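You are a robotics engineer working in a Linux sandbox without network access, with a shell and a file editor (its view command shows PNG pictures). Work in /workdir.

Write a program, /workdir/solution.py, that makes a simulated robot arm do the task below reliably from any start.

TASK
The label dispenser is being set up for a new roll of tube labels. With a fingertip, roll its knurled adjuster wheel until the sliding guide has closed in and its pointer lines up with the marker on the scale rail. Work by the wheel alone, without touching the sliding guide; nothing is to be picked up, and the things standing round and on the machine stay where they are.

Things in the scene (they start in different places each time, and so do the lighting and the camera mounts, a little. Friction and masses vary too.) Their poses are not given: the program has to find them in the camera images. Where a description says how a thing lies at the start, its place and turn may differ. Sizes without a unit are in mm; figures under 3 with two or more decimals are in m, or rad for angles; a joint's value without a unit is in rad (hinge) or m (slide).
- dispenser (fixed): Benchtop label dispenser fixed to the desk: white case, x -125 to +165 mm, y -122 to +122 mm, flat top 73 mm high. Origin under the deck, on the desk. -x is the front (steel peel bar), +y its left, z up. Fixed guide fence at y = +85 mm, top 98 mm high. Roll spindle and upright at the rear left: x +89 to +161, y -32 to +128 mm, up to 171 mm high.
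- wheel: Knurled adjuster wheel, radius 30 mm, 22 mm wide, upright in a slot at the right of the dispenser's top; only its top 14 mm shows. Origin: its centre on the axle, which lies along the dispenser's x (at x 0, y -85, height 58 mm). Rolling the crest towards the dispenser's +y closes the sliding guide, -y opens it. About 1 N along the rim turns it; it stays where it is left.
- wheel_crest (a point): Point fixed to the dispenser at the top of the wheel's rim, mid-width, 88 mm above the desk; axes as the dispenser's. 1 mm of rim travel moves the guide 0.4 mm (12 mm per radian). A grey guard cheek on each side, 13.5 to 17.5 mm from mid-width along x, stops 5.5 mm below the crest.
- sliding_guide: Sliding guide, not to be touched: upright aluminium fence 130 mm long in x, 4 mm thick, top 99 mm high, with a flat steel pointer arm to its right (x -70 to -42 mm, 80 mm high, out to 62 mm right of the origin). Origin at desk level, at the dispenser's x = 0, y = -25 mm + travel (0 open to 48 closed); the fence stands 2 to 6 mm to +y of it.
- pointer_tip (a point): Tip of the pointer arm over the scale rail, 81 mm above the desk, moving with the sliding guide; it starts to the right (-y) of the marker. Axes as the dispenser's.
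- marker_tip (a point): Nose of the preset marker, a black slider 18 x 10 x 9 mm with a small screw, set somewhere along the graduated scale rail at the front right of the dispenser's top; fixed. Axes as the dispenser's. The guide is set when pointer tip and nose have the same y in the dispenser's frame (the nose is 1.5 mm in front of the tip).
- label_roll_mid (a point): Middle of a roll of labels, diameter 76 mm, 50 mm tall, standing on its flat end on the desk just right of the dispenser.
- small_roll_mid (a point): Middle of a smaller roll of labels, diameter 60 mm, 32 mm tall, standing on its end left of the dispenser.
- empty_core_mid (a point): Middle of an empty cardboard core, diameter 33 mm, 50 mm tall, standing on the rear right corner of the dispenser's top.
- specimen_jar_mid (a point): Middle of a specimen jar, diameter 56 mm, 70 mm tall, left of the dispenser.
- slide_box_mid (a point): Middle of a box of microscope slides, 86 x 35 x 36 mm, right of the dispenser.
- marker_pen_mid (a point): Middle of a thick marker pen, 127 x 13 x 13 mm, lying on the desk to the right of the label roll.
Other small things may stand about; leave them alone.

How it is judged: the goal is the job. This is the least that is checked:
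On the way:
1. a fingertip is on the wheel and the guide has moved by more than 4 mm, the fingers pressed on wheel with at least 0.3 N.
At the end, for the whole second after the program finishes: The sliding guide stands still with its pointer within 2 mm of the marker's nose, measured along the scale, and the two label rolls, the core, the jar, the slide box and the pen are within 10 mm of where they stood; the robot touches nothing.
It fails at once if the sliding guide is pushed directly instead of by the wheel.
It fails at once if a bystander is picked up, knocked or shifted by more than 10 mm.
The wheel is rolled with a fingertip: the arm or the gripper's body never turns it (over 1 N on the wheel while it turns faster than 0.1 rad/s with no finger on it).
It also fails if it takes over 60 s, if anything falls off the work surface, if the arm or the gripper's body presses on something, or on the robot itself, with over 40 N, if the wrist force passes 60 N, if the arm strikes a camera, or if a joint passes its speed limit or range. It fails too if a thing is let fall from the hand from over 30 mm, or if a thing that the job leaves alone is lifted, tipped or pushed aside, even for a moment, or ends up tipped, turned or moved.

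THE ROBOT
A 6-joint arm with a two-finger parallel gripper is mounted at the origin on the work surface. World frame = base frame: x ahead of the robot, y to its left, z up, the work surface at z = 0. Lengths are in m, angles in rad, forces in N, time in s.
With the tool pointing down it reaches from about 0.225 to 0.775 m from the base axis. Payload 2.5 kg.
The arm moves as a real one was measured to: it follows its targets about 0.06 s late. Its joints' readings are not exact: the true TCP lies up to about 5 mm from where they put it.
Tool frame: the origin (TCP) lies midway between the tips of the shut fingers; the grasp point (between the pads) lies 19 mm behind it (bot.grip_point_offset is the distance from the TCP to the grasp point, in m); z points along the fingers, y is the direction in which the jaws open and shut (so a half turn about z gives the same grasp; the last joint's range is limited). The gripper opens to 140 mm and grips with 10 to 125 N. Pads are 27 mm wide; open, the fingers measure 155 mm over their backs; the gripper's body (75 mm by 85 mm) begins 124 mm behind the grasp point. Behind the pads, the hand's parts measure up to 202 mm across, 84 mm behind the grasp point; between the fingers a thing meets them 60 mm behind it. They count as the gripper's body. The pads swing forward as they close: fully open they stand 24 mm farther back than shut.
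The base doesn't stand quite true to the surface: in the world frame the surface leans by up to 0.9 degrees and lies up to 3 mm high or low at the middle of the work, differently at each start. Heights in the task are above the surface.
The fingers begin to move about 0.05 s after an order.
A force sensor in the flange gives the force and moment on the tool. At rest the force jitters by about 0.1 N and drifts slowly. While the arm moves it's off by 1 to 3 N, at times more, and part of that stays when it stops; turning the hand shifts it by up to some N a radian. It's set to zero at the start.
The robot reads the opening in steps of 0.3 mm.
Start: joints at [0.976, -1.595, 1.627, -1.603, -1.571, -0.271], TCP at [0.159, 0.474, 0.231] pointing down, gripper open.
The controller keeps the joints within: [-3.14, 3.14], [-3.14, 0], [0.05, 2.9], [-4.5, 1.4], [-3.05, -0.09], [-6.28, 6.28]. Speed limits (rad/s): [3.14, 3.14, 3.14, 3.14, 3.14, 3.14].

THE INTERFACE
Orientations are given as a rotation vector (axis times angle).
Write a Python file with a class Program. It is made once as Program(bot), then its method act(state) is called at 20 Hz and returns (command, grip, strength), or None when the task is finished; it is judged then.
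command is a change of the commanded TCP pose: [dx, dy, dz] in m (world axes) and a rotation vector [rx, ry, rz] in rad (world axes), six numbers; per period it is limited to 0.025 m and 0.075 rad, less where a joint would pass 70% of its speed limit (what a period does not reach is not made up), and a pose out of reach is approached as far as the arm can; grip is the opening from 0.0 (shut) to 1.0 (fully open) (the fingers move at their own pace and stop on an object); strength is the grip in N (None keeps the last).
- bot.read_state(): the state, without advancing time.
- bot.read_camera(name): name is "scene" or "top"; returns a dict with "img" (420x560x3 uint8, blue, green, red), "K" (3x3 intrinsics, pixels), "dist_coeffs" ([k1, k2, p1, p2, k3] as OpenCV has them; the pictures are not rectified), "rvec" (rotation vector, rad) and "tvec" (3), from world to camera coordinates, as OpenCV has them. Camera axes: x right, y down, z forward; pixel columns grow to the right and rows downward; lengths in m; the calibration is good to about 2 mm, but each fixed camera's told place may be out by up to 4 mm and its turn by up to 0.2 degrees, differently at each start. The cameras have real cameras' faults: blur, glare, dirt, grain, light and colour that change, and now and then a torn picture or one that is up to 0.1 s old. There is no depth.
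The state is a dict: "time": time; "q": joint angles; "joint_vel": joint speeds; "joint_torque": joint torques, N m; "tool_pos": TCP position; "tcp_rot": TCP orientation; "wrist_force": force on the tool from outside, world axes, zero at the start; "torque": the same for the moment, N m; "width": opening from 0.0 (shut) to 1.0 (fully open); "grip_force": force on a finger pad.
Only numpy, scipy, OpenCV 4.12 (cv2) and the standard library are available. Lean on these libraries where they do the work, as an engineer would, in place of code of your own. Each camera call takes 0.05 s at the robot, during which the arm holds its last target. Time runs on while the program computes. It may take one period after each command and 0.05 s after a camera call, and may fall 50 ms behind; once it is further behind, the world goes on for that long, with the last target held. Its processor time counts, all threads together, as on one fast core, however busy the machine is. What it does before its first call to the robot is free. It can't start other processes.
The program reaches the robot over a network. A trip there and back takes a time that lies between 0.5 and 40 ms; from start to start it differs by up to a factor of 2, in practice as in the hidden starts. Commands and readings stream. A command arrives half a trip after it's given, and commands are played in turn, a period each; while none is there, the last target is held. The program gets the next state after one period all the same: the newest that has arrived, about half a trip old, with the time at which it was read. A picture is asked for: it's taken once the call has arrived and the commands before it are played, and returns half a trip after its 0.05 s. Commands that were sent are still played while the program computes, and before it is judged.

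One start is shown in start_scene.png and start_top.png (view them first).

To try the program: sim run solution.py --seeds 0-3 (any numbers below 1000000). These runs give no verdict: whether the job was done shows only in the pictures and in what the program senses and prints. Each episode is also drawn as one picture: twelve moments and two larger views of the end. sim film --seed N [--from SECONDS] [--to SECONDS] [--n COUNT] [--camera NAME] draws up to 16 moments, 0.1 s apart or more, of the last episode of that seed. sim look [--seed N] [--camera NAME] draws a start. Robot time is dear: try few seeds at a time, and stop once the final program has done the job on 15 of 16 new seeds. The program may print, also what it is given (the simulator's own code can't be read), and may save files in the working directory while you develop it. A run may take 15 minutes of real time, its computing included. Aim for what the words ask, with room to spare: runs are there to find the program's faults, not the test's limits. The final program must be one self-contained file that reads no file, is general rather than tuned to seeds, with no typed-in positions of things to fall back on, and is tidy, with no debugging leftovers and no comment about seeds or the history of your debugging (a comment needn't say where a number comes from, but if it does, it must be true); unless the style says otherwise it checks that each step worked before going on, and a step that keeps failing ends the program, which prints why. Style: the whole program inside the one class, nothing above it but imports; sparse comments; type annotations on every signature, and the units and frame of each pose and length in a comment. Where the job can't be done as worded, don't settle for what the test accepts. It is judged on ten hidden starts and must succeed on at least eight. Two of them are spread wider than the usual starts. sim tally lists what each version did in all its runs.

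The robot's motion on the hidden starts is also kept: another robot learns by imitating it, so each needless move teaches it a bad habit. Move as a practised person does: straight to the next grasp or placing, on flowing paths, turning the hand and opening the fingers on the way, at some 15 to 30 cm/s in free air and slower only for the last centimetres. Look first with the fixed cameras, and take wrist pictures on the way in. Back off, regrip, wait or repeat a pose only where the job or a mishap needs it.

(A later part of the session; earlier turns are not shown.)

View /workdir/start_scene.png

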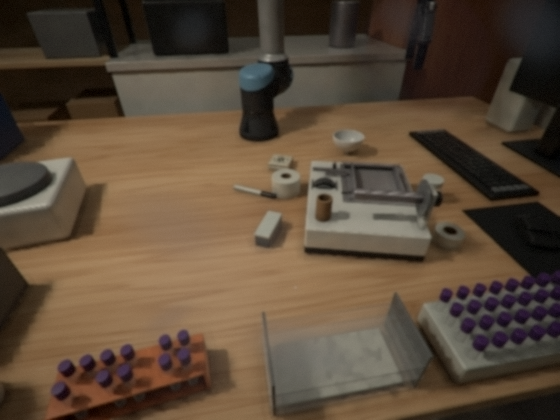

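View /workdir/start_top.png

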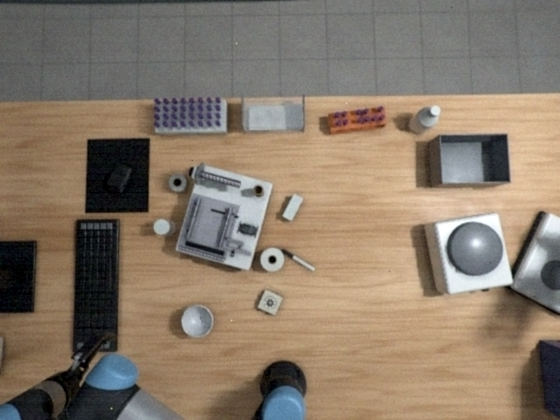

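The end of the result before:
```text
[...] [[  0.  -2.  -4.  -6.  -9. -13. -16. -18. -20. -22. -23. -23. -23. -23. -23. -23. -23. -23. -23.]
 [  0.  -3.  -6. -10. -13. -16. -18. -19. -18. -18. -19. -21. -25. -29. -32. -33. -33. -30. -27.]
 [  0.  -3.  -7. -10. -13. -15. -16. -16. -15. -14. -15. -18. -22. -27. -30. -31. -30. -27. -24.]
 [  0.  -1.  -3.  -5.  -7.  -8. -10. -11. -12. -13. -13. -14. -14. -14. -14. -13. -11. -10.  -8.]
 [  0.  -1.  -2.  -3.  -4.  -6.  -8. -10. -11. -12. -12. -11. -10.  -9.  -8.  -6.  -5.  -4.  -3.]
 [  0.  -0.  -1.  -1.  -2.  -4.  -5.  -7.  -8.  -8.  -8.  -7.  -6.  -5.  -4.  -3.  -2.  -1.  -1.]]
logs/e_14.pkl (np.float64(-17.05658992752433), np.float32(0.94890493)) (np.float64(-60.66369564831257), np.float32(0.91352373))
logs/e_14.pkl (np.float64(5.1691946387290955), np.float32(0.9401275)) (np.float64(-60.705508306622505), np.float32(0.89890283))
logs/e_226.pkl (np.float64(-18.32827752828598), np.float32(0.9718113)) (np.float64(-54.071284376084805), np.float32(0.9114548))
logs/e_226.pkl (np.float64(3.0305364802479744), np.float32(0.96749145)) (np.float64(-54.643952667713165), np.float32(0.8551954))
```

```bash
cd /workdir; cat > solution.py <<'E'
from typing import Any, Iterator, Optional, Sequence

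import cv2
import numpy as np
from scipy.ndimage import gaussian_filter, gaussian_filter1d
from scipy.optimize import minimize
from scipy.spatial.transform import Rotation


class Program:
    """Rolls the dispenser's wheel with the shut fingertips until the pointer meets the marker.

    The top camera gives the distance to go, the strokes meter it out along the rim,
    and a second look checks the result.

    Frames: "world" is the robot's base frame, "case" the dispenser's frame, and "crest"
    has the case's axes with its origin at the wheel's crest as the camera places it.
    """

    DT = 0.05  # s

    # Patterns seen from above: (x0, x1, y0, y1 in mm, log brightness), later boxes on top.
    CASE = (  # case frame
        (-125, 165, -122, 122, 0.0),  # top
        (-118, 66, -44, 117, -0.2),  # deck
        (-100.5, -86, -32.5, 94.5, -1.6),  # roller
        (27.5, 32.5, 0, 46, -1.2),  # guide slot
        (-13, 13, -113, -57, -1.2),  # wheel
        (-17, 17, -102, -68, -1.2),  # cheeks
        (32.5, 37.5, 96.5, 101.5, -1.2),  # screws of the fixed fence
        (-57.5, -52.5, 96.5, 101.5, -1.2),
    )
    CHANGING = (  # (x0, x1, y0, y1) in mm, case frame: tall or movable parts, left out of the fit
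        (70, 200, -60, 140), (85, 155, -112, 0), (-84, 60, -48, 12), (-102, -34, -112, -36),
    )
    GUIDE = (  # y from the guide's origin: its two screws, and the slot on either side of it
        (-47.5, -42.5, -7.5, -2.5, -1.0), (32.5, 37.5, -7.5, -2.5, -0.8),
        (27.3, 32.3, -60, -11, -1.0), (27.3, 32.3, 21.5, 80, -1.0),
    )
    MARKER = (  # y from the marker's nose: body, tapering nose, screw
        (-95, -78, -5, 5, -1.0), (-78, -75, -3.5, 3.5, -1.0), (-75, -72, -1.5, 1.5, -1.0),
        (-89.5, -85, -2.2, 2.2, 0.3),
    )
    # Parts of those patterns that are matched: (x0, x1, y0, y1, height above the desk) in mm.
    GUIDE_WINDOWS = ((-52, -38, -12, 2, 81), (33, 42, -12, 2, 81), (23, 32, -17, -4, 76), (23, 37, 14, 28, 76))
    MARKER_WINDOWS = ((-98, -72, -8, 8, 80),)
    WOOD = -0.7  # log brightness of the desk beside the case
    DECK_Z = 77.0  # mm above the desk, mean height of the case's pattern
    POINTER_Y = -58.3  # mm from the guide's origin, case frame
    TOLERANCE = 1.1  # mm along the scale

    CREST = (0.0, -85.0, 88.0)  # mm, case frame
    RADIUS = 30.0  # mm
    GEAR = 0.4  # mm of guide per mm of rim
    FLAT = 12.5  # mm, half length of the fingertip's flat end, which lies along the stroke
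    STROKE = 29.5  # mm of rim from the middle of a stroke to its end
    OVERRUN = 3.5  # mm of rim a stroke may add if that finishes the job
    FIRST_TOUCH = (0.0, -22.0, 9.0)  # mm, crest frame, TCP where the first slow descent begins
    LOWEST = -17.0  # mm, crest frame, TCP height by which the wheel must have been met
    PRESS = 1.0  # mm by which the target lies inside the rim
    TIP_STIFFNESS = 17.0  # N/mm, of the give that the joint readings do not show
    CONTACT = 2.5  # N
    OVERLOAD = 35.0  # N
    CREEP = 13.0  # mm/s

    def __init__(self, bot: Any) -> None:
        self.bot = bot
        self.state: dict = {}
        self.pose = np.zeros(3)  # case in the world: x, y in m, yaw in rad
        self.axes = Rotation.identity()  # case to world
        self.origin = np.zeros(3)  # m, world, origin of the crest frame
        self.target = np.zeros(3)  # mm, crest frame, commanded TCP
        self.hand = Rotation.identity()  # world, commanded tool orientation
        self.bias = np.zeros(3)  # N, world, force reading in free air
        self.felt: list = []  # (y, z) in mm, crest frame: TCP places that just touch the rim
        self.centre = np.zeros(2)  # (y, z) in mm, crest frame: the crest as felt
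        self.spread = np.inf  # mm, uncertainty of the felt crest's y
        self.rolled = 0.0  # mm of rim since the last look, positive towards the case's +y
        self.last_tip = np.zeros(3)  # mm, crest frame, TCP at the previous period
        self.script = self._script()

    def act(self, state: dict) -> Optional[tuple]:
        self.state = state
        return next(self.script, None)

    # The job

    def _script(self) -> Iterator[tuple]:
        try:
            yield from self._set_guide()
        except RuntimeError as error:
            print(f"Stopped: {error}")
            if self.origin.any() and self.target[2] < 30.0:
                yield from self._glide([self.target + (0.0, 0.0, 50.0)])

    def _set_guide(self) -> Iterator[tuple]:
        view, marker, pointer = self._survey()  # y in mm, case frame
        self.axes = Rotation.from_euler("z", self.pose[2])
        self.origin = np.r_[self.pose[:2], 0.0] + self.axes.apply(self.CREST) / 1000
        self.target = self._tip()
        self.hand = Rotation.from_rotvec(self.state["tcp_rot"])
        for _ in range(4):
            if abs(marker - pointer) <= self.TOLERANCE:
                break
            yield from self._roll((marker - pointer) / self.GEAR)
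            yield from self._withdraw(view)
            pointer = self._check_pointer()
        if abs(marker - pointer) > self.TOLERANCE:
            raise RuntimeError(f"the pointer stays {pointer - marker:+.1f} mm off the marker")
        print(f"Guide set: the pointer is seen {pointer - marker:+.1f} mm from the marker")

    def _roll(self, rim: float) -> Iterator[tuple]:
        """Turns the wheel by rim mm, positive towards the case's +y."""
        way = np.sign(rim)
        self.rolled = 0.0
        if self.felt:
            start = -way * min(abs(rim) / 2, self.STROKE)
            above = self._on_rim(start, 5.0)
        else:
            above = np.array(self.FIRST_TOUCH) * (1.0, way, 1.0)
        upright = self.axes * Rotation.from_matrix([[0, 1, 0], [1, 0, 0], [0, 0, -1]])
        yield from self._glide([np.r_[above[:2], self.target[2]], above], upright, self.CREEP)
        for _ in range(4):
            yield from self._touch()
            yield from self._stroke(rim, way)
            yield from self._lift()
            left = way * (rim - self.rolled)
            if left < 1.0:
                return
            yield from self._swing_back(-way * min(left / 2, self.STROKE))
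        raise RuntimeError("the strokes do not get the wheel round")

    def _touch(self) -> Iterator[tuple]:
        """Creeps onto the rim; the first time the force sensor is zeroed on the way down."""
        down = -self._normal(self.target[1])
        readings = [self.state["wrist_force"]]
        while True:
            if not self.felt:
                readings.append(self.state["wrist_force"])
                self.bias = np.median(readings[-12:-1], axis=0)
            if -self._force() @ down > self.CONTACT + 0.5:
                break
            if self.target[2] < self.LOWEST:
                raise RuntimeError("the fingertip did not meet the wheel")
            yield self._move(self.target + down * self.CREEP * self.DT)
        self.last_tip = self._tip()
        self._feel()

    def _stroke(self, rim: float, way: float) -> Iterator[tuple]:
        """Follows the rim until rim mm are rolled in all or the stroke runs out; way is the sign of y."""
        y = self._tip()[1]  # mm, crest frame, where the target meets the rim
        speed = 0.0  # mm/s
        for _ in range(160):
            arc = self._arc(y)
            pressed = self._on_rim(arc, -self.PRESS)
            under_way = (pressed - self._tip()) @ self._tangent((y + self._tip()[1]) / 2)
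            left = way * (rim - self.rolled - under_way)
            room = self.STROKE - way * arc
            if left > room + self.OVERRUN:
                left = room
            if left < 0.1:
                return
            cruise = 45.0 if self.spread < 1.0 else 22.0
            speed = min(speed + 150.0 * self.DT, cruise, np.sqrt(2 * 120.0 * left), left / self.DT)
            arc += way * speed * self.DT
            y = self._on_rim(arc, 0.0)[1]
            yield self._move(self._on_rim(arc, -self.PRESS))
            if not self._feel():
                speed = 0.0
        raise RuntimeError("the fingertip keeps losing the wheel")

    def _lift(self) -> Iterator[tuple]:
        """Lets the arm catch up with its target, then leaves the rim square to it."""
        for rise in (0.0, 0.0, 0.5, 1.0, 1.5):  # mm
            yield self._move(self.target + rise * self._normal(self.target[1]))
            self._count_rim()

    def _swing_back(self, arc: float) -> Iterator[tuple]:
        """Skims back over the wheel to just above arc, in mm of rim from mid-stroke."""
        begin = self._arc(self.target[1])
        steps = int(8 + abs(arc - begin) / 10)
        readings = []
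        for t in np.arange(1, steps + 1) / steps:
            blend = t * t * (3 - 2 * t)
            yield self._move(self._on_rim(begin + (arc - begin) * blend, 2.0 + 3.5 * np.sin(np.pi * t)))
            readings.append(self.state["wrist_force"])
        self.bias = np.median(readings, axis=0)

    def _withdraw(self, view: dict) -> Iterator[tuple]:
        """Rises and swings right about the base until the wrist no longer hides the guide."""
        eye = -cv2.Rodrigues(view["rvec"])[0].T @ view["tvec"]  # m, world
        here = self.origin + self.axes.apply(self.target) / 1000  # m, world
        wrist_z, wrist_radius = 0.52, 0.08  # m, world
        sight_y = eye[1] + (self.origin[1] + 0.03 - eye[1]) * (eye[2] - wrist_z) / (eye[2] - here[2])
        shift = max(here[1] - sight_y + wrist_radius, 0.07)  # m
        away = Rotation.from_euler("z", -shift / here[0]).apply(here) + (0.0, 0.0, 0.055)
        end = self.axes.inv().apply(away - self.origin) * 1000  # mm, crest frame
        yield from self._glide([self.target + (0.0, 0.0, 45.0), end])
        for _ in range(2):
            yield self._move(self.target)

    # Contact with the wheel. A hand that does not turn moves the rim as far as it moves itself;
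    # its TCP traces an arc, a flat as long as the fingertip, and another arc.

    def _slope(self, y: np.ndarray) -> np.ndarray:
        """Angle in rad of the contact from the crest, for a TCP y mm from the felt crest."""
        return np.arcsin(np.clip((y - np.clip(y, -self.FLAT, self.FLAT)) / self.RADIUS, -0.9, 0.9))

    def _normal(self, y: float) -> np.ndarray:
        """Outward normal of the rim for a TCP at y mm; crest frame. Straight up until the rim is felt."""
        angle = self._slope(y - self.centre[0]) if self.felt else 0.0
        return np.array([0.0, np.sin(angle), np.cos(angle)])

    def _tangent(self, y: float) -> np.ndarray:
        """Closing direction of the rim for a TCP at y mm; crest frame."""
        return np.cross(self._normal(y), (1.0, 0.0, 0.0))

    def _arc(self, y: float) -> float:
        """Rim from mid-stroke in mm, for a TCP at y mm in the crest frame."""
        y = y - self.centre[0]
        return float(np.clip(y, -self.FLAT, self.FLAT) + self.RADIUS * self._slope(y))

    def _on_rim(self, arc: float, gap: float) -> np.ndarray:
        """TCP in mm, crest frame, arc mm of rim from mid-stroke and gap mm clear of the wheel."""
        flat = np.clip(arc, -self.FLAT, self.FLAT)
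        angle = (arc - flat) / self.RADIUS
        reach = self.RADIUS + gap
        return np.r_[0.0, self.centre + (flat + reach * np.sin(angle), reach * np.cos(angle) - self.RADIUS)]

    def _count_rim(self) -> float:
        """Adds the last period's travel along the rim if it was pressed; returns the normal force in N."""
        tip = self._tip()
        force = self._force()
        if np.linalg.norm(force) > self.OVERLOAD or tip[2] < self.LOWEST:
            raise RuntimeError("the contact does not feel like the wheel")
        pressure = float(force @ self._normal(tip[1]))
        if pressure > self.CONTACT:
            self.rolled += (tip - self.last_tip) @ self._tangent((tip[1] + self.last_tip[1]) / 2)
        self.last_tip = tip
        return pressure

    def _feel(self) -> bool:
        """Fits the crest's place to all that was felt so far; returns whether the finger is on the rim."""
        pressure = self._count_rim()
        tip = self._tip()
        self.felt.append((tip + self._normal(tip[1]) * pressure / self.TIP_STIFFNESS)[1:])
        y, z = np.transpose(self.felt)
        shifts = np.arange(-16.0, 16.1, 0.25)  # mm, candidates for the crest's y
        angles = self._slope(y - shifts[:, None])
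        misfit = len(y) * np.var(z + self.RADIUS * (1 - np.cos(angles)), axis=1) / 0.15 ** 2
        cost = misfit + (shifts / 6.0) ** 2
        weights = np.exp((cost.min() - cost) / 2)
        middle = np.average(shifts, weights=weights)
        self.spread = np.sqrt(np.average((shifts - middle) ** 2, weights=weights))
        height = z + self.RADIUS * (1 - np.cos(self._slope(y - middle)))
        self.centre = np.array([middle, height[-4:].mean()])
        return pressure > self.CONTACT

    # Motion

    def _tip(self) -> np.ndarray:
        """Measured TCP in mm, crest frame."""
        return self.axes.inv().apply(self.state["tool_pos"] - self.origin) * 1000

    def _force(self) -> np.ndarray:
        """Force on the fingers in N, crest frame."""
        return self.axes.inv().apply(self.state["wrist_force"] - self.bias)

    def _move(self, target: np.ndarray, hand: Optional[Rotation] = None) -> tuple:
        """One period's order: to target in mm, crest frame, and hand in the world, fingers shut."""
        hand = self.hand if hand is None else hand
        command = np.r_[self.axes.apply(target - self.target) / 1000, (hand * self.hand.inv()).as_rotvec()]
        self.target, self.hand = target, hand
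        return command, 0.0, 60.0

    def _glide(self, points: Sequence[np.ndarray], hand: Optional[Rotation] = None,
               end_speed: float = 0.0) -> Iterator[tuple]:
        """Bezier path by one or two points in mm, crest frame, turning to hand (world); end_speed in mm/s."""
        u = np.linspace(0.0, 1.0, 400)[:, None]
        path = (1 - u) ** 2 * self.target + 2 * u * (1 - u) * points[0] + u ** 2 * points[-1]
        along = np.r_[0.0, np.cumsum(np.linalg.norm(np.diff(path, axis=0), axis=1))]
        first = self.hand
        turn = np.zeros(3) if hand is None else (hand * first.inv()).as_rotvec()
        cruise, ramp = 280.0, 500.0  # mm/s, mm/s^2
        done = speed = 0.0
        while done < along[-1]:
            braking = np.sqrt(end_speed ** 2 + 2 * ramp * (along[-1] - done)) - ramp * self.DT
            speed = min(speed + ramp * self.DT, cruise, max(braking, end_speed, 10.0))
            done = min(done + speed * self.DT, along[-1])
            t = min(done / along[-1] / 0.9, 1.0)
            target = np.array([np.interp(done, along, column) for column in path.T])
            yield self._move(target, Rotation.from_rotvec(turn * t * t * (3 - 2 * t)) * first)

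    # Vision

    def _survey(self) -> tuple:
        """Finds the case; returns the view and the marker's and pointer's y in mm, case frame."""
        frames: list = []
        for _ in range(4):
            view = self._look(frames)
            self.pose, case_match = self._find_case(view)
            marker, marker_match = self._slide(view, self.MARKER, self.MARKER_WINDOWS, 1, (-78.0, -32.0))
            pointer, guide_match = self._find_pointer(view)
            if case_match > 0.55 and marker_match > 0.7 and guide_match > 0.8:
                break
        if min(case_match, marker_match, guide_match) < 0.45:
            raise RuntimeError(f"cannot make out the dispenser (matches: case {case_match:.2f}, "
                               f"marker {marker_match:.2f}, guide {guide_match:.2f})")
        return view, marker, pointer

    def _check_pointer(self) -> float:
        """The pointer's y in mm, case frame, from new pictures."""
        frames: list = []
        for _ in range(4):
            pointer, match = self._find_pointer(self._look(frames))
            if match > 0.8:
                break
        if match < 0.55:
            raise RuntimeError(f"cannot see the guide to check it (match {match:.2f})")
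        return pointer

    def _look(self, frames: list) -> dict:
        """Adds pictures to frames; returns their median, free of tears, as log grey and log blue."""
        for _ in range(5):
            view = self.bot.read_camera("top")
            picture = view["img"].astype(np.float32)
            planes = np.log(np.stack([cv2.cvtColor(picture, cv2.COLOR_BGR2GRAY), picture[..., 0]]) + 12)
            frames.append(planes - planes.mean(axis=(1, 2), keepdims=True))
        grey, blue = np.median(frames, axis=0)
        return dict(view, grey=grey, blue=blue)

    @staticmethod
    def _grid(xs: np.ndarray, ys: np.ndarray, z: float) -> np.ndarray:
        """Points in mm at height z, with xs along the rows and ys along the columns."""
        return np.stack(np.meshgrid(xs, ys, [z], indexing="ij"), axis=-1)[:, :, 0]

    @staticmethod
    def _paint(boxes: Sequence[tuple], xs: np.ndarray, ys: np.ndarray, ground: float = 0.0) -> np.ndarray:
        """Draws a pattern on the grid of xs and ys, in mm."""
        picture = np.full((len(xs), len(ys)), ground, np.float32)
        step = xs[1] - xs[0]
        for x0, x1, y0, y1, shade in boxes:
            cover = np.outer(np.clip(np.minimum(xs - x0, x1 - xs) / step + 0.5, 0, 1),
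                             np.clip(np.minimum(ys - y0, y1 - ys) / step + 0.5, 0, 1))
            picture += cover * (shade - picture)
        return picture

    @staticmethod
    def _band(picture: np.ndarray, fine: float, coarse: float) -> np.ndarray:
        """Band-pass filter between two blur widths in pixels."""
        return cv2.GaussianBlur(picture, (0, 0), fine) - cv2.GaussianBlur(picture, (0, 0), coarse)

    @staticmethod
    def _sample(view: dict, plane: np.ndarray, pose: np.ndarray, points: np.ndarray) -> np.ndarray:
        """Reads a picture at a grid of points in mm, given in the frame at pose (world x, y in m, yaw in rad)."""
        to_camera = cv2.Rodrigues(view["rvec"])[0]
        turn = to_camera @ Rotation.from_euler("z", pose[2]).as_matrix()
        seen = points @ turn.T / 1000 + to_camera[:, :2] @ pose[:2] + view["tvec"]
        ray = seen[..., :2] / seen[..., 2:]
        r2 = (ray ** 2).sum(axis=-1, keepdims=True)
        k1, k2, _, _, k3 = view["dist_coeffs"]
        pixels = ray * (1 + r2 * (k1 + r2 * (k2 + r2 * k3))) * np.diag(view["K"])[:2] + view["K"][:2, 2]
        return cv2.remap(plane, pixels.astype(np.float32), None, cv2.INTER_CUBIC, borderMode=cv2.BORDER_REPLICATE)

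    def _search_case(self, view: dict) -> np.ndarray:
        """Rough pose of the case on the desk: world x, y in m, yaw in rad."""
        xs, ys = np.arange(50.0, 1050.0, 4.0), np.arange(-650.0, 650.0, 4.0)  # mm, world
        desk = self._band(self._sample(view, view["blue"], np.zeros(3), self._grid(xs, ys, self.DECK_Z)), 0.75, 3.5)
        span = np.arange(-220.0, 221.0, 4.0)  # mm, case frame
        pattern = self._band(self._paint(self.CASE, span, span, self.WOOD), 1.0, 3.5)
        half = len(span) // 2
        found = []
        for yaw in range(-72, 73, 3):  # degrees
            turned = cv2.warpAffine(pattern, cv2.getRotationMatrix2D((half, half), yaw, 1.0), pattern.shape)
            _, score, _, (column, row) = cv2.minMaxLoc(cv2.matchTemplate(desk, turned, cv2.TM_CCORR))
            found.append((score, xs[row + half] / 1000, ys[column + half] / 1000, np.radians(yaw)))
        return np.array(max(found)[1:])

    def _find_case(self, view: dict) -> tuple:
        """Pose of the case (world x, y in m, yaw in rad) and its correlation with the pattern."""
        rough = self._search_case(view)
        xs, ys = np.arange(-140.0, 180.0, 2.0), np.arange(-136.0, 137.0, 2.0)  # mm, case frame
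        steady = self._paint([(*box, 1.0) for box in self.CHANGING], xs, ys) < 0.5
        pattern = self._band(self._paint(self.CASE, xs, ys, self.WOOD), 1.25, 4.5)[steady]
        points = self._grid(xs, ys, self.DECK_Z)[steady][None]
        detail = view["blue"] - cv2.GaussianBlur(view["blue"], (0, 0), 2.9)
        unit = np.array([0.002, 0.002, 0.02])  # m, m, rad

        def mismatch(step: np.ndarray) -> float:
            return -np.corrcoef(pattern, self._sample(view, detail, rough + step * unit, points)[0])[0, 1]

        fit = minimize(mismatch, np.zeros(3), method="Nelder-Mead",
                       options={"initial_simplex": np.eye(4, 3), "xatol": 0.02, "fatol": 1e-4})
        return rough + fit.x * unit, -fit.fun

    def _find_pointer(self, view: dict) -> tuple:
        """The pointer's y in mm, case frame, and the correlation of the guide with its pattern."""
        guide, match = self._slide(view, self.GUIDE, self.GUIDE_WINDOWS, 0, (-30.0, 28.0))
        return guide + self.POINTER_Y, match

    def _slide(self, view: dict, boxes: Sequence[tuple], windows: Sequence[tuple], axis: int,
               limits: tuple) -> tuple:
        """Slides a pattern between two y limits (mm, case frame); returns the best y and its correlation.

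        Edges, shadows and highlights that run along the case's given axis are filtered out first.
        """
        step, rim = 0.5, 40  # mm per cell, cells of margin
        pad = step * rim
        scores = []
        for x0, x1, y0, y1, z in windows:
            xs, ys = np.arange(x0 - pad, x1 + pad, step), np.arange(y0 - pad, y1 + pad, step)
            swept = np.arange(ys[0] + limits[0], ys[-1] + limits[1] + step / 2, step)
            strip = self._sample(view, view["grey"], self.pose, self._grid(xs, swept, z))
            pattern = gaussian_filter(self._paint(boxes, xs, ys), 2.2 / step)
            strip, pattern = ((a - gaussian_filter1d(a, 8.0 / step, axis=axis))[rim:-rim, rim:-rim]
                              for a in (strip, pattern))
            scores.append(cv2.matchTemplate(strip, pattern, cv2.TM_CCOEFF_NORMED)[0])
        score = np.mean(scores, axis=0)
        best = int(score[1:-1].argmax()) + 1
        before, peak, after = score[best - 1:best + 2]
        between = np.clip((after - before) / max(2 * (2 * peak - before - after), 1e-6), -1.0, 1.0)
        return float(limits[0] + step * (best + between)), float(peak)
E
cat > dbg_tail.py <<'E'

import pickle
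_P=Program
class Program(_P):
    def __init__(s,bot):
        super().__init__(bot); s.log=[]; s.views=[]; s.ev=[]
    def act(s,st):
        c=super().act(st)
        g=s.script
        while getattr(g,'gi_yieldfrom',None) is not None: g=g.gi_yieldfrom
        s.log.append((g.gi_code.co_name,st['time'],s.target.copy(),s._tip(),s._force(),s.centre.copy(),s.spread,s.rolled))
        if c is None: pickle.dump((s.log,s.views,s.pose,s.ev),open('/workdir/logs/r_%d_%d.pkl'%(s.pose[0]*1000,s.pose[1]*1000),'wb'))
        return c
    def _look(s,f):
        v=super()._look(f); s.views.append(v); return v
    def _survey(s):
        r=super()._survey(); s.p0=r[2]; s.m=r[1]; print('pose',s.pose.round(3),'marker %.2f pointer %.2f gap %.2f'%(r[1],r[2],r[1]-r[2]),'looks',len(s.views)); return r
    def _check_pointer(s):
        p=super()._check_pointer(); q=s._find_pointer(s.views[-1])[1]
        F=np.array([np.linalg.norm(l[4][1:]) for l in s.log if l[0]=='_stroke'])
        n=sum(a[0]!='_stroke' and b[0]=='_stroke' for a,b in zip(s.log,s.log[1:]))
        print('seen move %.2f odo %.2f err %.2f q %.2f centre'%(p-s.p0,s.rolled*.4,p-s.m,q),s.centre.round(1),'F',np.percentile(F,[0,5,50,100]).round(1),'strokes',n); s.ev.append((p-s.p0,s.rolled)); s.p0=p; return p
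E
cat > off.py <<'E'
import pickle,numpy as np,time
from solution import Program
cams=pickle.load(open('allcams.pkl','rb')); R=[]
class B:
    def read_camera(s,n): return s.c
b=B()
for c in cams:
    b.c=c; p=Program(b); v=p._look([]); p.pose,q=p._find_case(v); m,qm=p._slide(v,p.MARKER,p.MARKER_WINDOWS,1,(-78.,-32.)); g,qg=p._find_pointer(v)
    w=p.pose[:2]+.085*np.array([np.sin(p.pose[2]),-np.cos(p.pose[2])])
    R.append([*(p.pose-c['p'])*1000,q,qm,qg,m-g-(c['m']-c['g']+58.3),np.hypot(*w),w[1]])
R=np.array(R); np.set_printoptions(precision=2,suppress=True); print(R.mean(0),R.std(0),R.min(0),R.max(0),sep='\n')
E
python3 off.py; rm logs/*; cat solution.py dbg_tail.py > dbg.py; sim run dbg.py --seeds 0-3
```

```text
[-0.    0.07  0.14  0.83  0.85  0.93  0.01  0.55 -0.05]
[0.14 0.11 1.09 0.04 0.08 0.05 0.1  0.04 0.09]
[-0.26 -0.25 -2.26  0.69  0.53  0.74 -0.24  0.48 -0.23]
[0.38 0.39 2.49 0.88 0.96 0.98 0.25 0.67 0.15]
seed 0: ran (8.43 s, 0.07 s of it while the program computed)
  peaks (forces smoothed over 0.04 s; joint_speed as a share of its limit): {'wrist_N': 15.96, 'joint_speed': 0.25}
  printed:
    pose [ 0.539  0.171 -0.152] marker -59.11 pointer -77.22 gap 18.10 looks 1
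    seen move 18.76 odo 18.15 err 0.66 q 0.96 centre [-5.3  4.7] F [ 4.   4.7  8.  17.3] strokes 1
    Guide set: the pointer is seen +0.7 mm from the marker
seed 1: ran (10.66 s, 0.23 s of it while the program computed)
  peaks (forces smoothed over 0.04 s; joint_speed as a share of its limit): {'wrist_N': 17.83, 'joint_speed': 0.39}
  printed:
    pose [0.466 0.226 0.375] marker -54.11 pointer -76.58 gap 22.47 looks 1
    seen move 23.48 odo 22.37 err 1.01 q 0.97 centre [-9.7  2. ] F [ 1.2  5.6  8.4 20.5] strokes 2
    Guide set: the pointer is seen +1.0 mm from the marker
seed 2: ran (9.06 s, 0.17 s of it while the program computed)
  peaks (forces smoothed over 0.04 s; joint_speed as a share of its limit): {'wrist_N': 13.34, 'joint_speed': 0.24}
  printed:
    pose [ 0.556  0.014 -0.265] marker -60.71 pointer -75.50 gap 14.79 looks 1
    seen move 15.28 odo 14.81 err 0.49 q 0.94 centre [-5.4 -0.1] F [ 3.1  5.1  7.9 15.1] strokes 1
    Guide set: the pointer is seen +0.5 mm from the marker
seed 3: ran (9.58 s, 0.09 s of it while the program computed)
  peaks (forces smoothed over 0.04 s; joint_speed as a share of its limit): {'wrist_N': 9.56, 'joint_speed': 0.33}
  printed:
    pose [ 0.494 -0.109  0.069] marker -55.74 pointer -76.69 gap 20.95 looks 1
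    seen move 21.74 odo 20.95 err 0.79 q 0.94 centre [-2.3 -2.8] F [ 4.9  5.4  7.5 10.8] strokes 1
    Guide set: the pointer is seen +0.8 mm from the marker
seed 0 drawn, picture: /workdir/pics/film_15_0.png
seed 1 drawn, picture: /workdir/pics/film_15_1.png
seed 2 drawn, picture: /workdir/pics/film_15_2.png
seed 3 drawn, picture: /workdir/pics/film_15_3.png
4 run
```

View /workdir/pics/film_15_1.png

```bash
cd /workdir; cat > pl3.py <<'E'
import pickle,sys,numpy as np
np.set_printoptions(linewidth=200,precision=2,suppress=True)
log,*_=pickle.load(open(sys.argv[1],'rb'))
for l in log[int(sys.argv[2]):]: print(l[0][:7],'%.2f'%l[1],l[2][1:],l[3][1:],l[4][1:],l[5],'%.1f %.1f'%l[6:])
E
python3 pl3.py logs/r_46*.pkl 35
```

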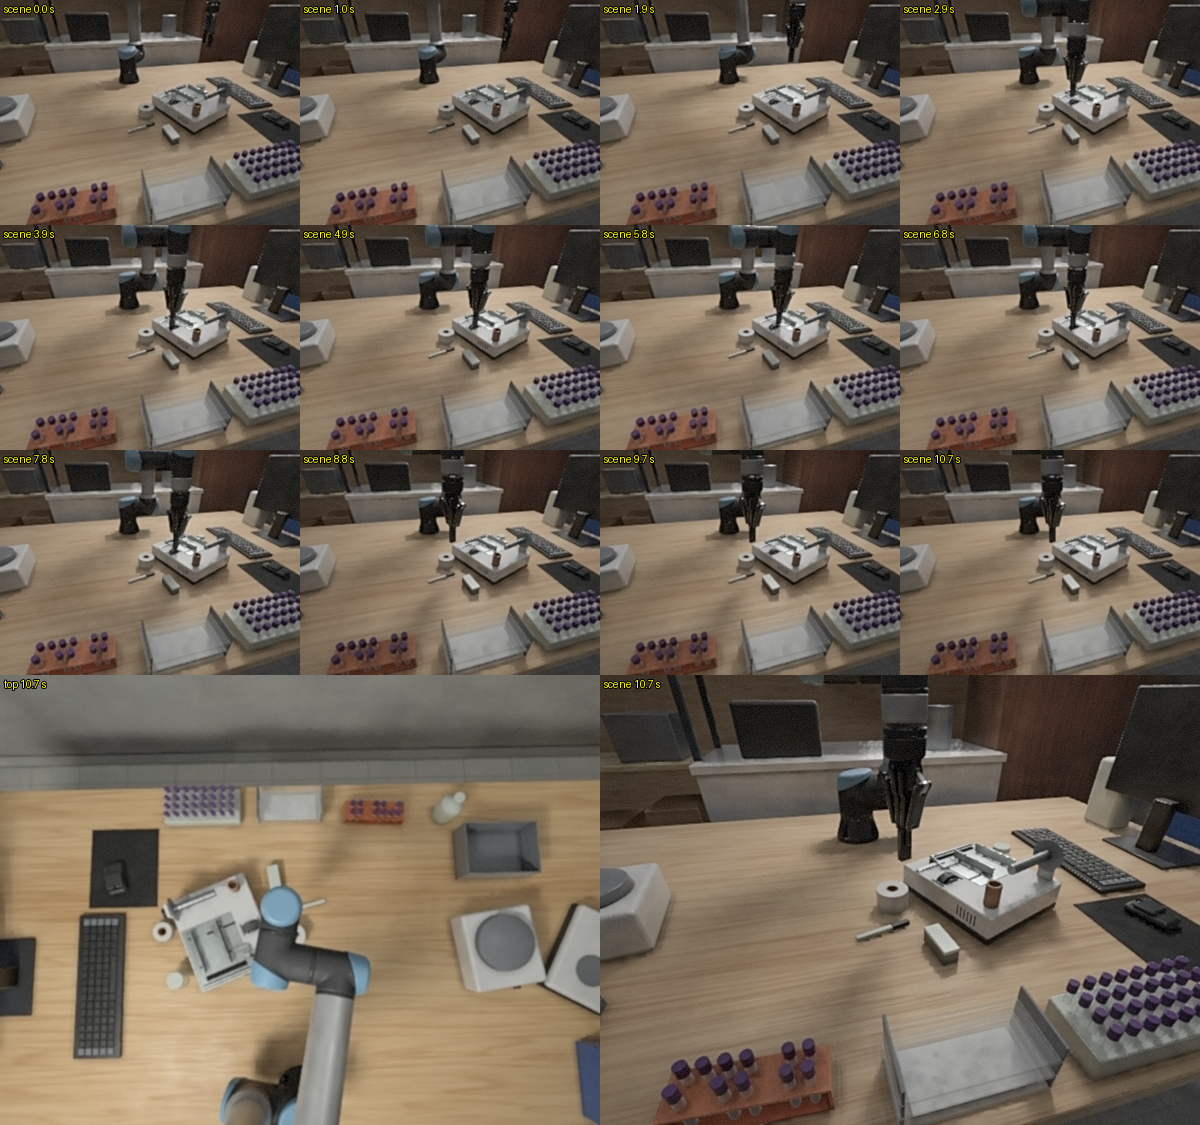

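```text
_glide 2.31 [36.84 88.51] [ 66.1  101.46] [1.49 1.39] [0. 0.] inf 0.0
_glide 2.36 [25.47 82.02] [54.05 96.62] [2.18 1.19] [0. 0.] inf 0.0
_glide 2.41 [14.57 74.61] [42.21 91.19] [1.74 1.29] [0. 0.] inf 0.0
_glide 2.46 [ 5.13 66.82] [30.67 85.03] [1.61 0.06] [0. 0.] inf 0.0
_glide 2.51 [-2.72 58.81] [19.58 78.08] [3.43 1.12] [0. 0.] inf 0.0
_glide 2.56 [-8.98 50.77] [ 9.5  70.39] [ 2.58 -1.14] [0. 0.] inf 0.0
_glide 2.61 [-13.71  42.96] [ 0.87 62.46] [1.79 1.67] [0. 0.] inf 0.0
_glide 2.66 [-17.07  35.63] [-6.15 54.42] [0.89 1.3 ] [0. 0.] inf 0.0
_glide 2.71 [-19.29  29.02] [-11.6   46.47] [0.35 0.58] [0. 0.] inf 0.0
_glide 2.76 [-20.65  23.3 ] [-15.59  38.89] [1.12 1.61] [0. 0.] inf 0.0
_glide 2.81 [-21.4   18.59] [-18.32  31.93] [1.31 0.96] [0. 0.] inf 0.0
_glide 2.86 [-21.78  14.91] [-20.06  25.79] [ 1.69 -1.27] [0. 0.] inf 0.0
_glide 2.91 [-21.93  12.27] [-21.08  20.62] [ 1.83 -0.75] [0. 0.] inf 0.0
_glide 2.96 [-21.98  10.59] [-21.61  16.47] [2.02 0.02] [0. 0.] inf 0.0
_glide 3.01 [-22.     9.74] [-21.85  13.39] [ 2.6  -0.25] [0. 0.] inf 0.0
_glide 3.06 [-22.     9.09] [-21.94  11.27] [ 1.86 -0.12] [0. 0.] inf 0.0
_glide 3.11 [-22.   9.] [-21.97  10.03] [ 2.17 -0.57] [0. 0.] inf 0.0
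_touch 3.16 [-22.     8.35] [-21.97   9.29] [0. 0.] [0. 0.] inf 0.0
_touch 3.21 [-22.    7.7] [-21.98   8.96] [-0.03 -0.01] [0. 0.] inf 0.0
_touch 3.26 [-22.     7.05] [-22.01   8.59] [0.16 0.45] [0. 0.] inf 0.0
_touch 3.31 [-22.    6.4] [-22.     8.01] [0.7  0.33] [0. 0.] inf 0.0
_touch 3.36 [-22.     5.75] [-22.     7.36] [0.9  0.41] [0. 0.] inf 0.0
_touch 3.41 [-22.    5.1] [-22.    6.7] [-0.02  0.96] [0. 0.] inf 0.0
_touch 3.46 [-22.     4.45] [-22.     6.05] [0.09 0.94] [0. 0.] inf 0.0
_touch 3.51 [-22.    3.8] [-22.01   5.4 ] [ 0.8  -0.07] [0. 0.] inf 0.0
_touch 3.56 [-22.     3.15] [-22.     4.74] [ 0.22 -0.38] [0. 0.] inf 0.0
_touch 3.61 [-22.    2.5] [-22.    4.1] [ 0.42 -0.5 ] [0. 0.] inf 0.0
_touch 3.66 [-22.     1.85] [-22.01   3.45] [ 0.03 -0.68] [0. 0.] inf 0.0
_touch 3.71 [-22.    1.2] [-21.99   2.8 ] [ 0.11 -0.93] [0. 0.] inf 0.0
_touch 3.76 [-22.     0.55] [-21.99   2.14] [ 0.17 -1.26] [0. 0.] inf 0.0
_touch 3.81 [-22.   -0.1] [-22.01   1.49] [0.64 0.45] [0. 0.] inf 0.0
_stroke 3.86 [-21.43   1.13] [-22.09   1.18] [ 0.82 13.38] [0.   3.54] 5.8 0.0
_stroke 3.91 [-20.84   1.3 ] [-22.22   1.06] [ 0.07 20.43] [-3.91  2.64] 4.8 -0.2
_stroke 3.96 [-19.87   1.1 ] [-21.94   1.4 ] [-0.63  5.34] [-6.53  2.11] 4.1 0.2
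_stroke 4.01 [-19.52   0.85] [-21.29   1.51] [-0.3   1.13] [-9.77  1.85] 2.6 0.2
_stroke 4.06 [-18.77   0.78] [-20.51   1.44] [-0.34  4.4 ] [-10.38   1.78] 2.2 1.0
_stroke 4.11 [-17.67   0.7 ] [-19.94   1.35] [-0.74  7.54] [-10.5   1.7] 2.1 1.5
_stroke 4.16 [-16.57   0.74] [-19.36   1.34] [-1.18  9.39] [-10.46   1.74] 2.1 2.1
_stroke 4.21 [-15.47   0.82] [-18.48   1.32] [-1.89  9.72] [-10.44   1.82] 2.1 3.0
_stroke 4.26 [-14.37   0.87] [-17.41   1.35] [-2.03  9.8 ] [-10.38   1.87] 2.2 4.1
_stroke 4.31 [-13.27   0.89] [-16.28   1.37] [-1.45  8.41] [-10.38   1.89] 2.2 5.2
_stroke 4.36 [-12.17   0.89] [-15.17   1.4 ] [-0.84  7.78] [-10.39   1.89] 2.1 6.3
_stroke 4.41 [-11.07   0.89] [-14.05   1.41] [-0.94  8.26] [-10.37   1.89] 2.2 7.4
_stroke 4.46 [-9.97  0.88] [-12.95   1.41] [-1.88  8.18] [-10.36   1.88] 2.2 8.5
_stroke 4.51 [-8.87  0.88] [-11.86   1.42] [-1.99  7.9 ] [-10.35   1.88] 2.2 9.6
_stroke 4.56 [-7.77  0.9 ] [-10.77   1.42] [-1.41  8.27] [-10.33   1.9 ] 2.2 10.7
_stroke 4.61 [-6.67  0.91] [-9.67  1.43] [-1.63  8.91] [-10.29   1.91] 2.2 11.8
_stroke 4.66 [-5.57  0.92] [-8.57  1.43] [-2.01  8.24] [-10.27   1.92] 2.2 12.9
_stroke 4.71 [-4.47  0.92] [-7.47  1.46] [-2.2   7.77] [-10.25   1.92] 2.2 14.0
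_stroke 4.76 [-3.37  0.94] [-6.37  1.46] [-1.71  8.62] [-10.21   1.94] 2.2 15.1
_stroke 4.81 [-2.27  0.95] [-5.27  1.47] [-1.21  8.83] [-10.16   1.95] 2.2 16.2
_stroke 4.86 [-1.17  0.97] [-4.17  1.47] [-1.66  8.81] [-10.1    1.97] 2.2 17.3
_stroke 4.91 [-0.07  0.98] [-3.07  1.49] [-1.75  8.3 ] [-10.06   1.98] 2.2 18.4
_stroke 4.96 [1.03 0.98] [-1.97  1.5 ] [-2.26  7.77] [-10.02   1.98] 2.2 19.5
_stroke 5.01 [2.13 0.98] [-0.86  1.5 ] [-1.72  8.02] [-9.92  1.98] 2.2 20.6
_stroke 5.06 [3.21 0.98] [0.23 1.52] [-1.17  8.32] [-9.71  1.98] 2.1 21.7
_stroke 5.11 [4.29 0.97] [1.34 1.52] [-1.37  8.69] [-9.41  1.99] 1.9 22.8
_stroke 5.16 [5.36 0.95] [2.43 1.52] [-1.45  8.68] [-9.06  2.01] 1.7 23.9
_stroke 5.21 [6.43 0.88] [3.54 1.5 ] [-0.93  7.9 ] [-8.78  2.01] 1.5 25.0
_stroke 5.26 [7.49 0.72] [4.65 1.46] [0.07 6.42] [-8.8   1.97] 1.4 26.1
_stroke 5.31 [8.53 0.49] [5.74 1.38] [-0.2   6.53] [-8.95  1.93] 1.3 27.2
_stroke 5.36 [9.91 0.09] [6.85 1.24] [-0.92  6.61] [-9.35  1.89] 0.9 28.3
_stroke 5.41 [11.63 -0.45] [7.94 1.05] [-0.92  7.11] [-9.57  1.89] 0.6 29.4
_stroke 5.46 [13.6  -1.15] [9.21 0.75] [-0.37  8.31] [-9.6   1.89] 0.5 30.7
_stroke 5.51 [15.23 -1.85] [10.81  0.32] [0.51 8.96] [-9.6  1.9] 0.4 32.4
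_stroke 5.56 [16.54 -2.51] [12.71 -0.29] [1.01 8.88] [-9.61  1.91] 0.3 34.4
_stroke 5.61 [17.53 -3.06] [14.57 -0.98] [2.81 7.64] [-9.62  1.91] 0.2 36.4
_stroke 5.66 [18.2  -3.47] [16.12 -1.69] [2.62 7.48] [-9.63  1.91] 0.2 38.1
_stroke 5.71 [18.41 -3.62] [17.32 -2.32] [2.49 6.51] [-9.66  1.91] 0.2 39.4
_lift 5.76 [18.41 -3.62] [18.19 -2.81] [2.91 7.17] [-9.65  1.91] 0.1 40.4
_lift 5.81 [18.41 -3.62] [18.65 -3.09] [2.52 7.05] [-9.65  1.91] 0.1 41.0
_lift 5.86 [18.67 -3.19] [18.79 -3.18] [2.33 7.06] [-9.65  1.91] 0.1 41.1
_lift 5.91 [19.19 -2.34] [18.81 -3.18] [2.41 6.87] [-9.65  1.91] 0.1 41.2
_lift 5.96 [20.01 -1.09] [18.88 -2.99] [0.64 3.74] [-9.65  1.91] 0.1 41.1
_swing_ 6.01 [20.91 -0.48] [19.1  -2.52] [-0.97  0.04] [-9.65  1.91] 0.1 41.1
_swing_ 6.06 [19.03  1.69] [19.68 -1.66] [-1.5   0.51] [-9.65  1.91] 0.1 41.1
_swing_ 6.11 [15.57  4.14] [20.39 -0.72] [ 1.2  -0.67] [-9.65  1.91] 0.1 41.1
_swing_ 6.16 [10.71  6.2 ] [19.72  0.72] [ 1.01 -1.23] [-9.65  1.91] 0.1 41.1
_swing_ 6.21 [4.89 7.31] [17.16  2.95] [1.43 0.59] [-9.65  1.91] 0.1 41.1
_swing_ 6.26 [-0.63  7.37] [12.97  5.21] [1.58 0.97] [-9.65  1.91] 0.1 41.1
_swing_ 6.31 [-5.67  7.09] [7.63 6.81] [-0.44  0.06] [-9.65  1.91] 0.1 41.1
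_swing_ 6.36 [-10.19   6.55] [1.98 7.43] [ 0.09 -0.01] [-9.65  1.91] 0.1 41.1
_swing_ 6.41 [-13.84   5.8 ] [-3.33  7.33] [-0.    1.18] [-9.65  1.91] 0.1 41.1
_swing_ 6.46 [-16.29   4.9 ] [-8.1   6.86] [-1.03 -0.61] [-9.65  1.91] 0.1 41.1
_swing_ 6.51 [-17.18   3.91] [-12.15   6.18] [-2.01  0.28] [-9.65  1.91] 0.1 41.1
_touch 6.56 [-17.18   3.26] [-15.15   5.33] [-0.39  0.  ] [-9.65  1.91] 0.1 41.1
_touch 6.61 [-17.18   2.61] [-16.78   4.37] [-1.   -0.61] [-9.65  1.91] 0.1 41.1
_touch 6.66 [-17.18   1.96] [-17.25   3.53] [-0.44  0.11] [-9.65  1.91] 0.1 41.1
_touch 6.71 [-17.18   1.31] [-17.27   2.87] [-0.29  0.98] [-9.65  1.91] 0.1 41.1
_touch 6.76 [-17.18   0.66] [-17.23   2.24] [-0.54  0.62] [-9.65  1.91] 0.1 41.1
_touch 6.81 [-17.18   0.01] [-17.2   1.6] [-0.02  0.17] [-9.65  1.91] 0.1 41.1
_stroke 6.86 [-16.9    0.95] [-17.28   1.25] [ 0.97 13.74] [-9.66  1.95] 0.1 41.1
_stroke 6.91 [-16.15   1.06] [-17.39   1.14] [ 0.19 20.5 ] [-9.69  2.06] 0.1 41.0
_stroke 6.96 [-15.03   1.06] [-17.22   1.38] [-0.88  8.6 ] [-9.69  2.06] 0.1 41.2
_stroke 7.01 [-13.53   1.01] [-16.69   1.45] [-1.73  5.51] [-9.68  2.01] 0.1 41.7
_stroke 7.06 [-11.65   0.94] [-15.77   1.45] [-2.18  5.54] [-9.67  1.94] 0.1 42.6
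_stroke 7.11 [-9.4   0.82] [-14.45   1.43] [-0.82  7.18] [-9.66  1.82] 0.1 43.9
_stroke 7.16 [-7.33  0.82] [-12.78   1.42] [-0.71  7.51] [-9.66  1.82] 0.1 45.6
_stroke 7.21 [-5.58  0.86] [-10.76   1.4 ] [-1.78  9.49] [-9.66  1.86] 0.1 47.6
_stroke 7.26 [-4.16  0.91] [-8.65  1.41] [-1.65  9.49] [-9.66  1.91] 0.1 49.7
_stroke 7.31 [-3.08  0.95] [-6.73  1.44] [-1.21  9.74] [-9.67  1.95] 0.1 51.7
_stroke 7.36 [-2.36  0.99] [-5.13  1.46] [-1.45  9.24] [-9.68  1.99] 0.1 53.3
_stroke 7.41 [-2.22  0.99] [-3.87  1.48] [-1.8   8.56] [-9.68  1.99] 0.1 54.5
_lift 7.46 [-2.22  0.99] [-2.98  1.5 ] [-1.11  7.96] [-9.68  1.99] 0.1 55.4
_lift 7.51 [-2.22  0.99] [-2.56  1.5 ] [-1.03  7.87] [-9.68  1.99] 0.1 55.8
_lift 7.56 [-2.22  1.49] [-2.46  1.5 ] [-1.16  7.69] [-9.68  1.99] 0.1 55.9
_lift 7.61 [-2.22  2.49] [-2.46  1.52] [-0.81  7.31] [-9.68  1.99] 0.1 55.9
_lift 7.66 [-2.22  3.99] [-2.4   1.67] [-1.29  1.7 ] [-9.68  1.99] 0.1 55.9
_glide 7.71 [-2.24  5.24] [-2.24  2.16] [-0.51 -0.1 ] [-9.68  1.99] 0.1 55.9
_glide 7.76 [-2.42  7.74] [-2.21  3.3 ] [-1.58  1.16] [-9.68  1.99] 0.1 55.9
_glide 7.81 [-3.06 11.43] [-2.25  4.68] [-0.33  0.25] [-9.68  1.99] 0.1 55.9
_glide 7.86 [-4.58 16.17] [-2.36  6.62] [-0.44 -1.19] [-9.68  1.99] 0.1 55.9
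_glide 7.91 [-7.49 21.66] [-2.77  9.69] [-0.32 -0.73] [-9.68  1.99] 0.1 55.9
_glide 7.96 [-12.16  27.44] [-3.9  13.91] [ 0.12 -0.11] [-9.68  1.99] 0.1 55.9
_glide 8.01 [-18.7   33.06] [-6.18 19.05] [ 1.63 -0.05] [-9.68  1.99] 0.1 55.9
_glide 8.06 [-27.05  38.27] [-10.05  24.72] [ 3.65 -0.26] [-9.68  1.99] 0.1 55.9
_glide 8.11 [-37.07  42.95] [-15.72  30.44] [1.1  0.38] [-9.68  1.99] 0.1 55.9
_glide 8.16 [-48.62  47.06] [-23.25  35.9 ] [-0.07 -0.57] [-9.68  1.99] 0.1 55.9
_glide 8.21 [-60.04  50.23] [-32.49  40.85] [ 2.4  -1.55] [-9.68  1.99] 0.1 55.9
_glide 8.26 [-70.45  52.57] [-43.29  45.23] [-0.81  0.18] [-9.68  1.99] 0.1 55.9
_glide 8.31 [-79.81  54.32] [-54.71  48.85] [0.72 0.74] [-9.68  1.99] 0.1 55.9
_glide 8.36 [-88.08  55.64] [-65.61  51.59] [-1.09  0.19] [-9.68  1.99] 0.1 55.9
_glide 8.41 [-95.25  56.64] [-75.52  53.61] [-1.43  0.71] [-9.68  1.99] 0.1 55.9
_glide 8.46 [-101.31   57.39] [-84.32  55.1 ] [-0.96  0.09] [-9.68  1.99] 0.1 55.9
_glide 8.51 [-106.29   57.95] [-92.01  56.23] [-1.21 -0.26] [-9.68  1.99] 0.1 55.9
_glide 8.56 [-110.21   58.35] [-98.59  57.08] [-0.46 -0.16] [-9.68  1.99] 0.1 55.9
_glide 8.61 [-113.09   58.63] [-104.06   57.71] [ 0.48 -0.64] [-9.68  1.99] 0.1 55.9
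_glide 8.66 [-115.     58.81] [-108.46   58.17] [-0.7  -0.65] [-9.68  1.99] 0.1 55.9
_glide 8.71 [-116.05   58.9 ] [-111.81   58.49] [-1.39 -0.19] [-9.68  1.99] 0.1 55.9
_glide 8.76 [-116.53   58.94] [-114.17   58.71] [-0.82 -0.24] [-9.68  1.99] 0.1 55.9
_glide 8.81 [-117.02   58.99] [-115.62   58.84] [-0.5   0.26] [-9.68  1.99] 0.1 55.9
_glide 8.86 [-117.11   58.99] [-116.4    58.92] [-0.5   0.65] [-9.68  1.99] 0.1 55.9
_withdr 8.91 [-117.11   58.99] [-116.86   58.96] [-0.46  0.05] [-9.68  1.99] 0.1 55.9
_withdr 8.96 [-117.11   58.99] [-117.09   58.98] [ 0.04 -0.04] [-9.68  1.99] 0.1 55.9
_script 9.01 [-117.11   58.99] [-117.14   58.98] [-0.07  0.02] [-9.68  1.99] 0.1 55.9
```

```bash
cd /workdir; cat > chk.py <<'E'
import pickle,glob,numpy as np,cv2,sys
from solution import Program
np.set_printoptions(linewidth=200,precision=2,suppress=True)
T=[];A=[]
for f in sorted(glob.glob('logs/r_*')):
    log,views,pose,ev=pickle.load(open(f,'rb')); p=Program(None); p.pose=pose
    r=[]
    for v in (views[0],views[-1]):
        g=p._find_pointer(v)[0]-p.POINTER_Y
        r.append([p._slide(v,p.GUIDE,[w],0,(round(g)-4,round(g)+4))[0] for w in p.GUIDE_WINDOWS])
    m=p._slide(views[0],p.MARKER,p.MARKER_WINDOWS,1,(-78.,-32.))[0]
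    o=sum(e[1] for e in ev)*.4; print(f,'%.2f'%o,np.array(r[1])-r[0]-o)
    im=p._sample(views[-1],views[-1]['grey'],pose,p._grid(np.arange(-35,-102,-.25),m+np.arange(30,-30,-.25),80.5)); im=im-np.median(im); A.append(im/im.std())
    im=cv2.cvtColor(cv2.normalize(im,None,0,255,cv2.NORM_MINMAX).astype(np.uint8),8); im[:25,120]=im[-15:,120]=(0,0,255); T.append(im)
im=cv2.cvtColor(cv2.normalize(np.mean(A,0),None,0,255,cv2.NORM_MINMAX).astype(np.uint8),8); im[:25,120]=im[-15:,120]=(0,255,0); T.append(im)
while len(T)%6: T.append(T[0]*0)
cv2.imwrite('o.png',np.vstack([np.hstack(T[i:i+6]) for i in range(0,len(T),6)]))
E
python3 chk.py
```

View /workdir/o.png

```text
logs/r_466_226.pkl 22.37 [1.02 1.33 0.98 0.64]
logs/r_493_-109.pkl 20.95 [0.64 0.98 0.63 0.54]
logs/r_539_170.pkl 18.15 [0.8  0.36 0.89 0.1 ]
logs/r_555_14.pkl 14.81 [ 0.65 -0.09 -0.29  0.65]
```

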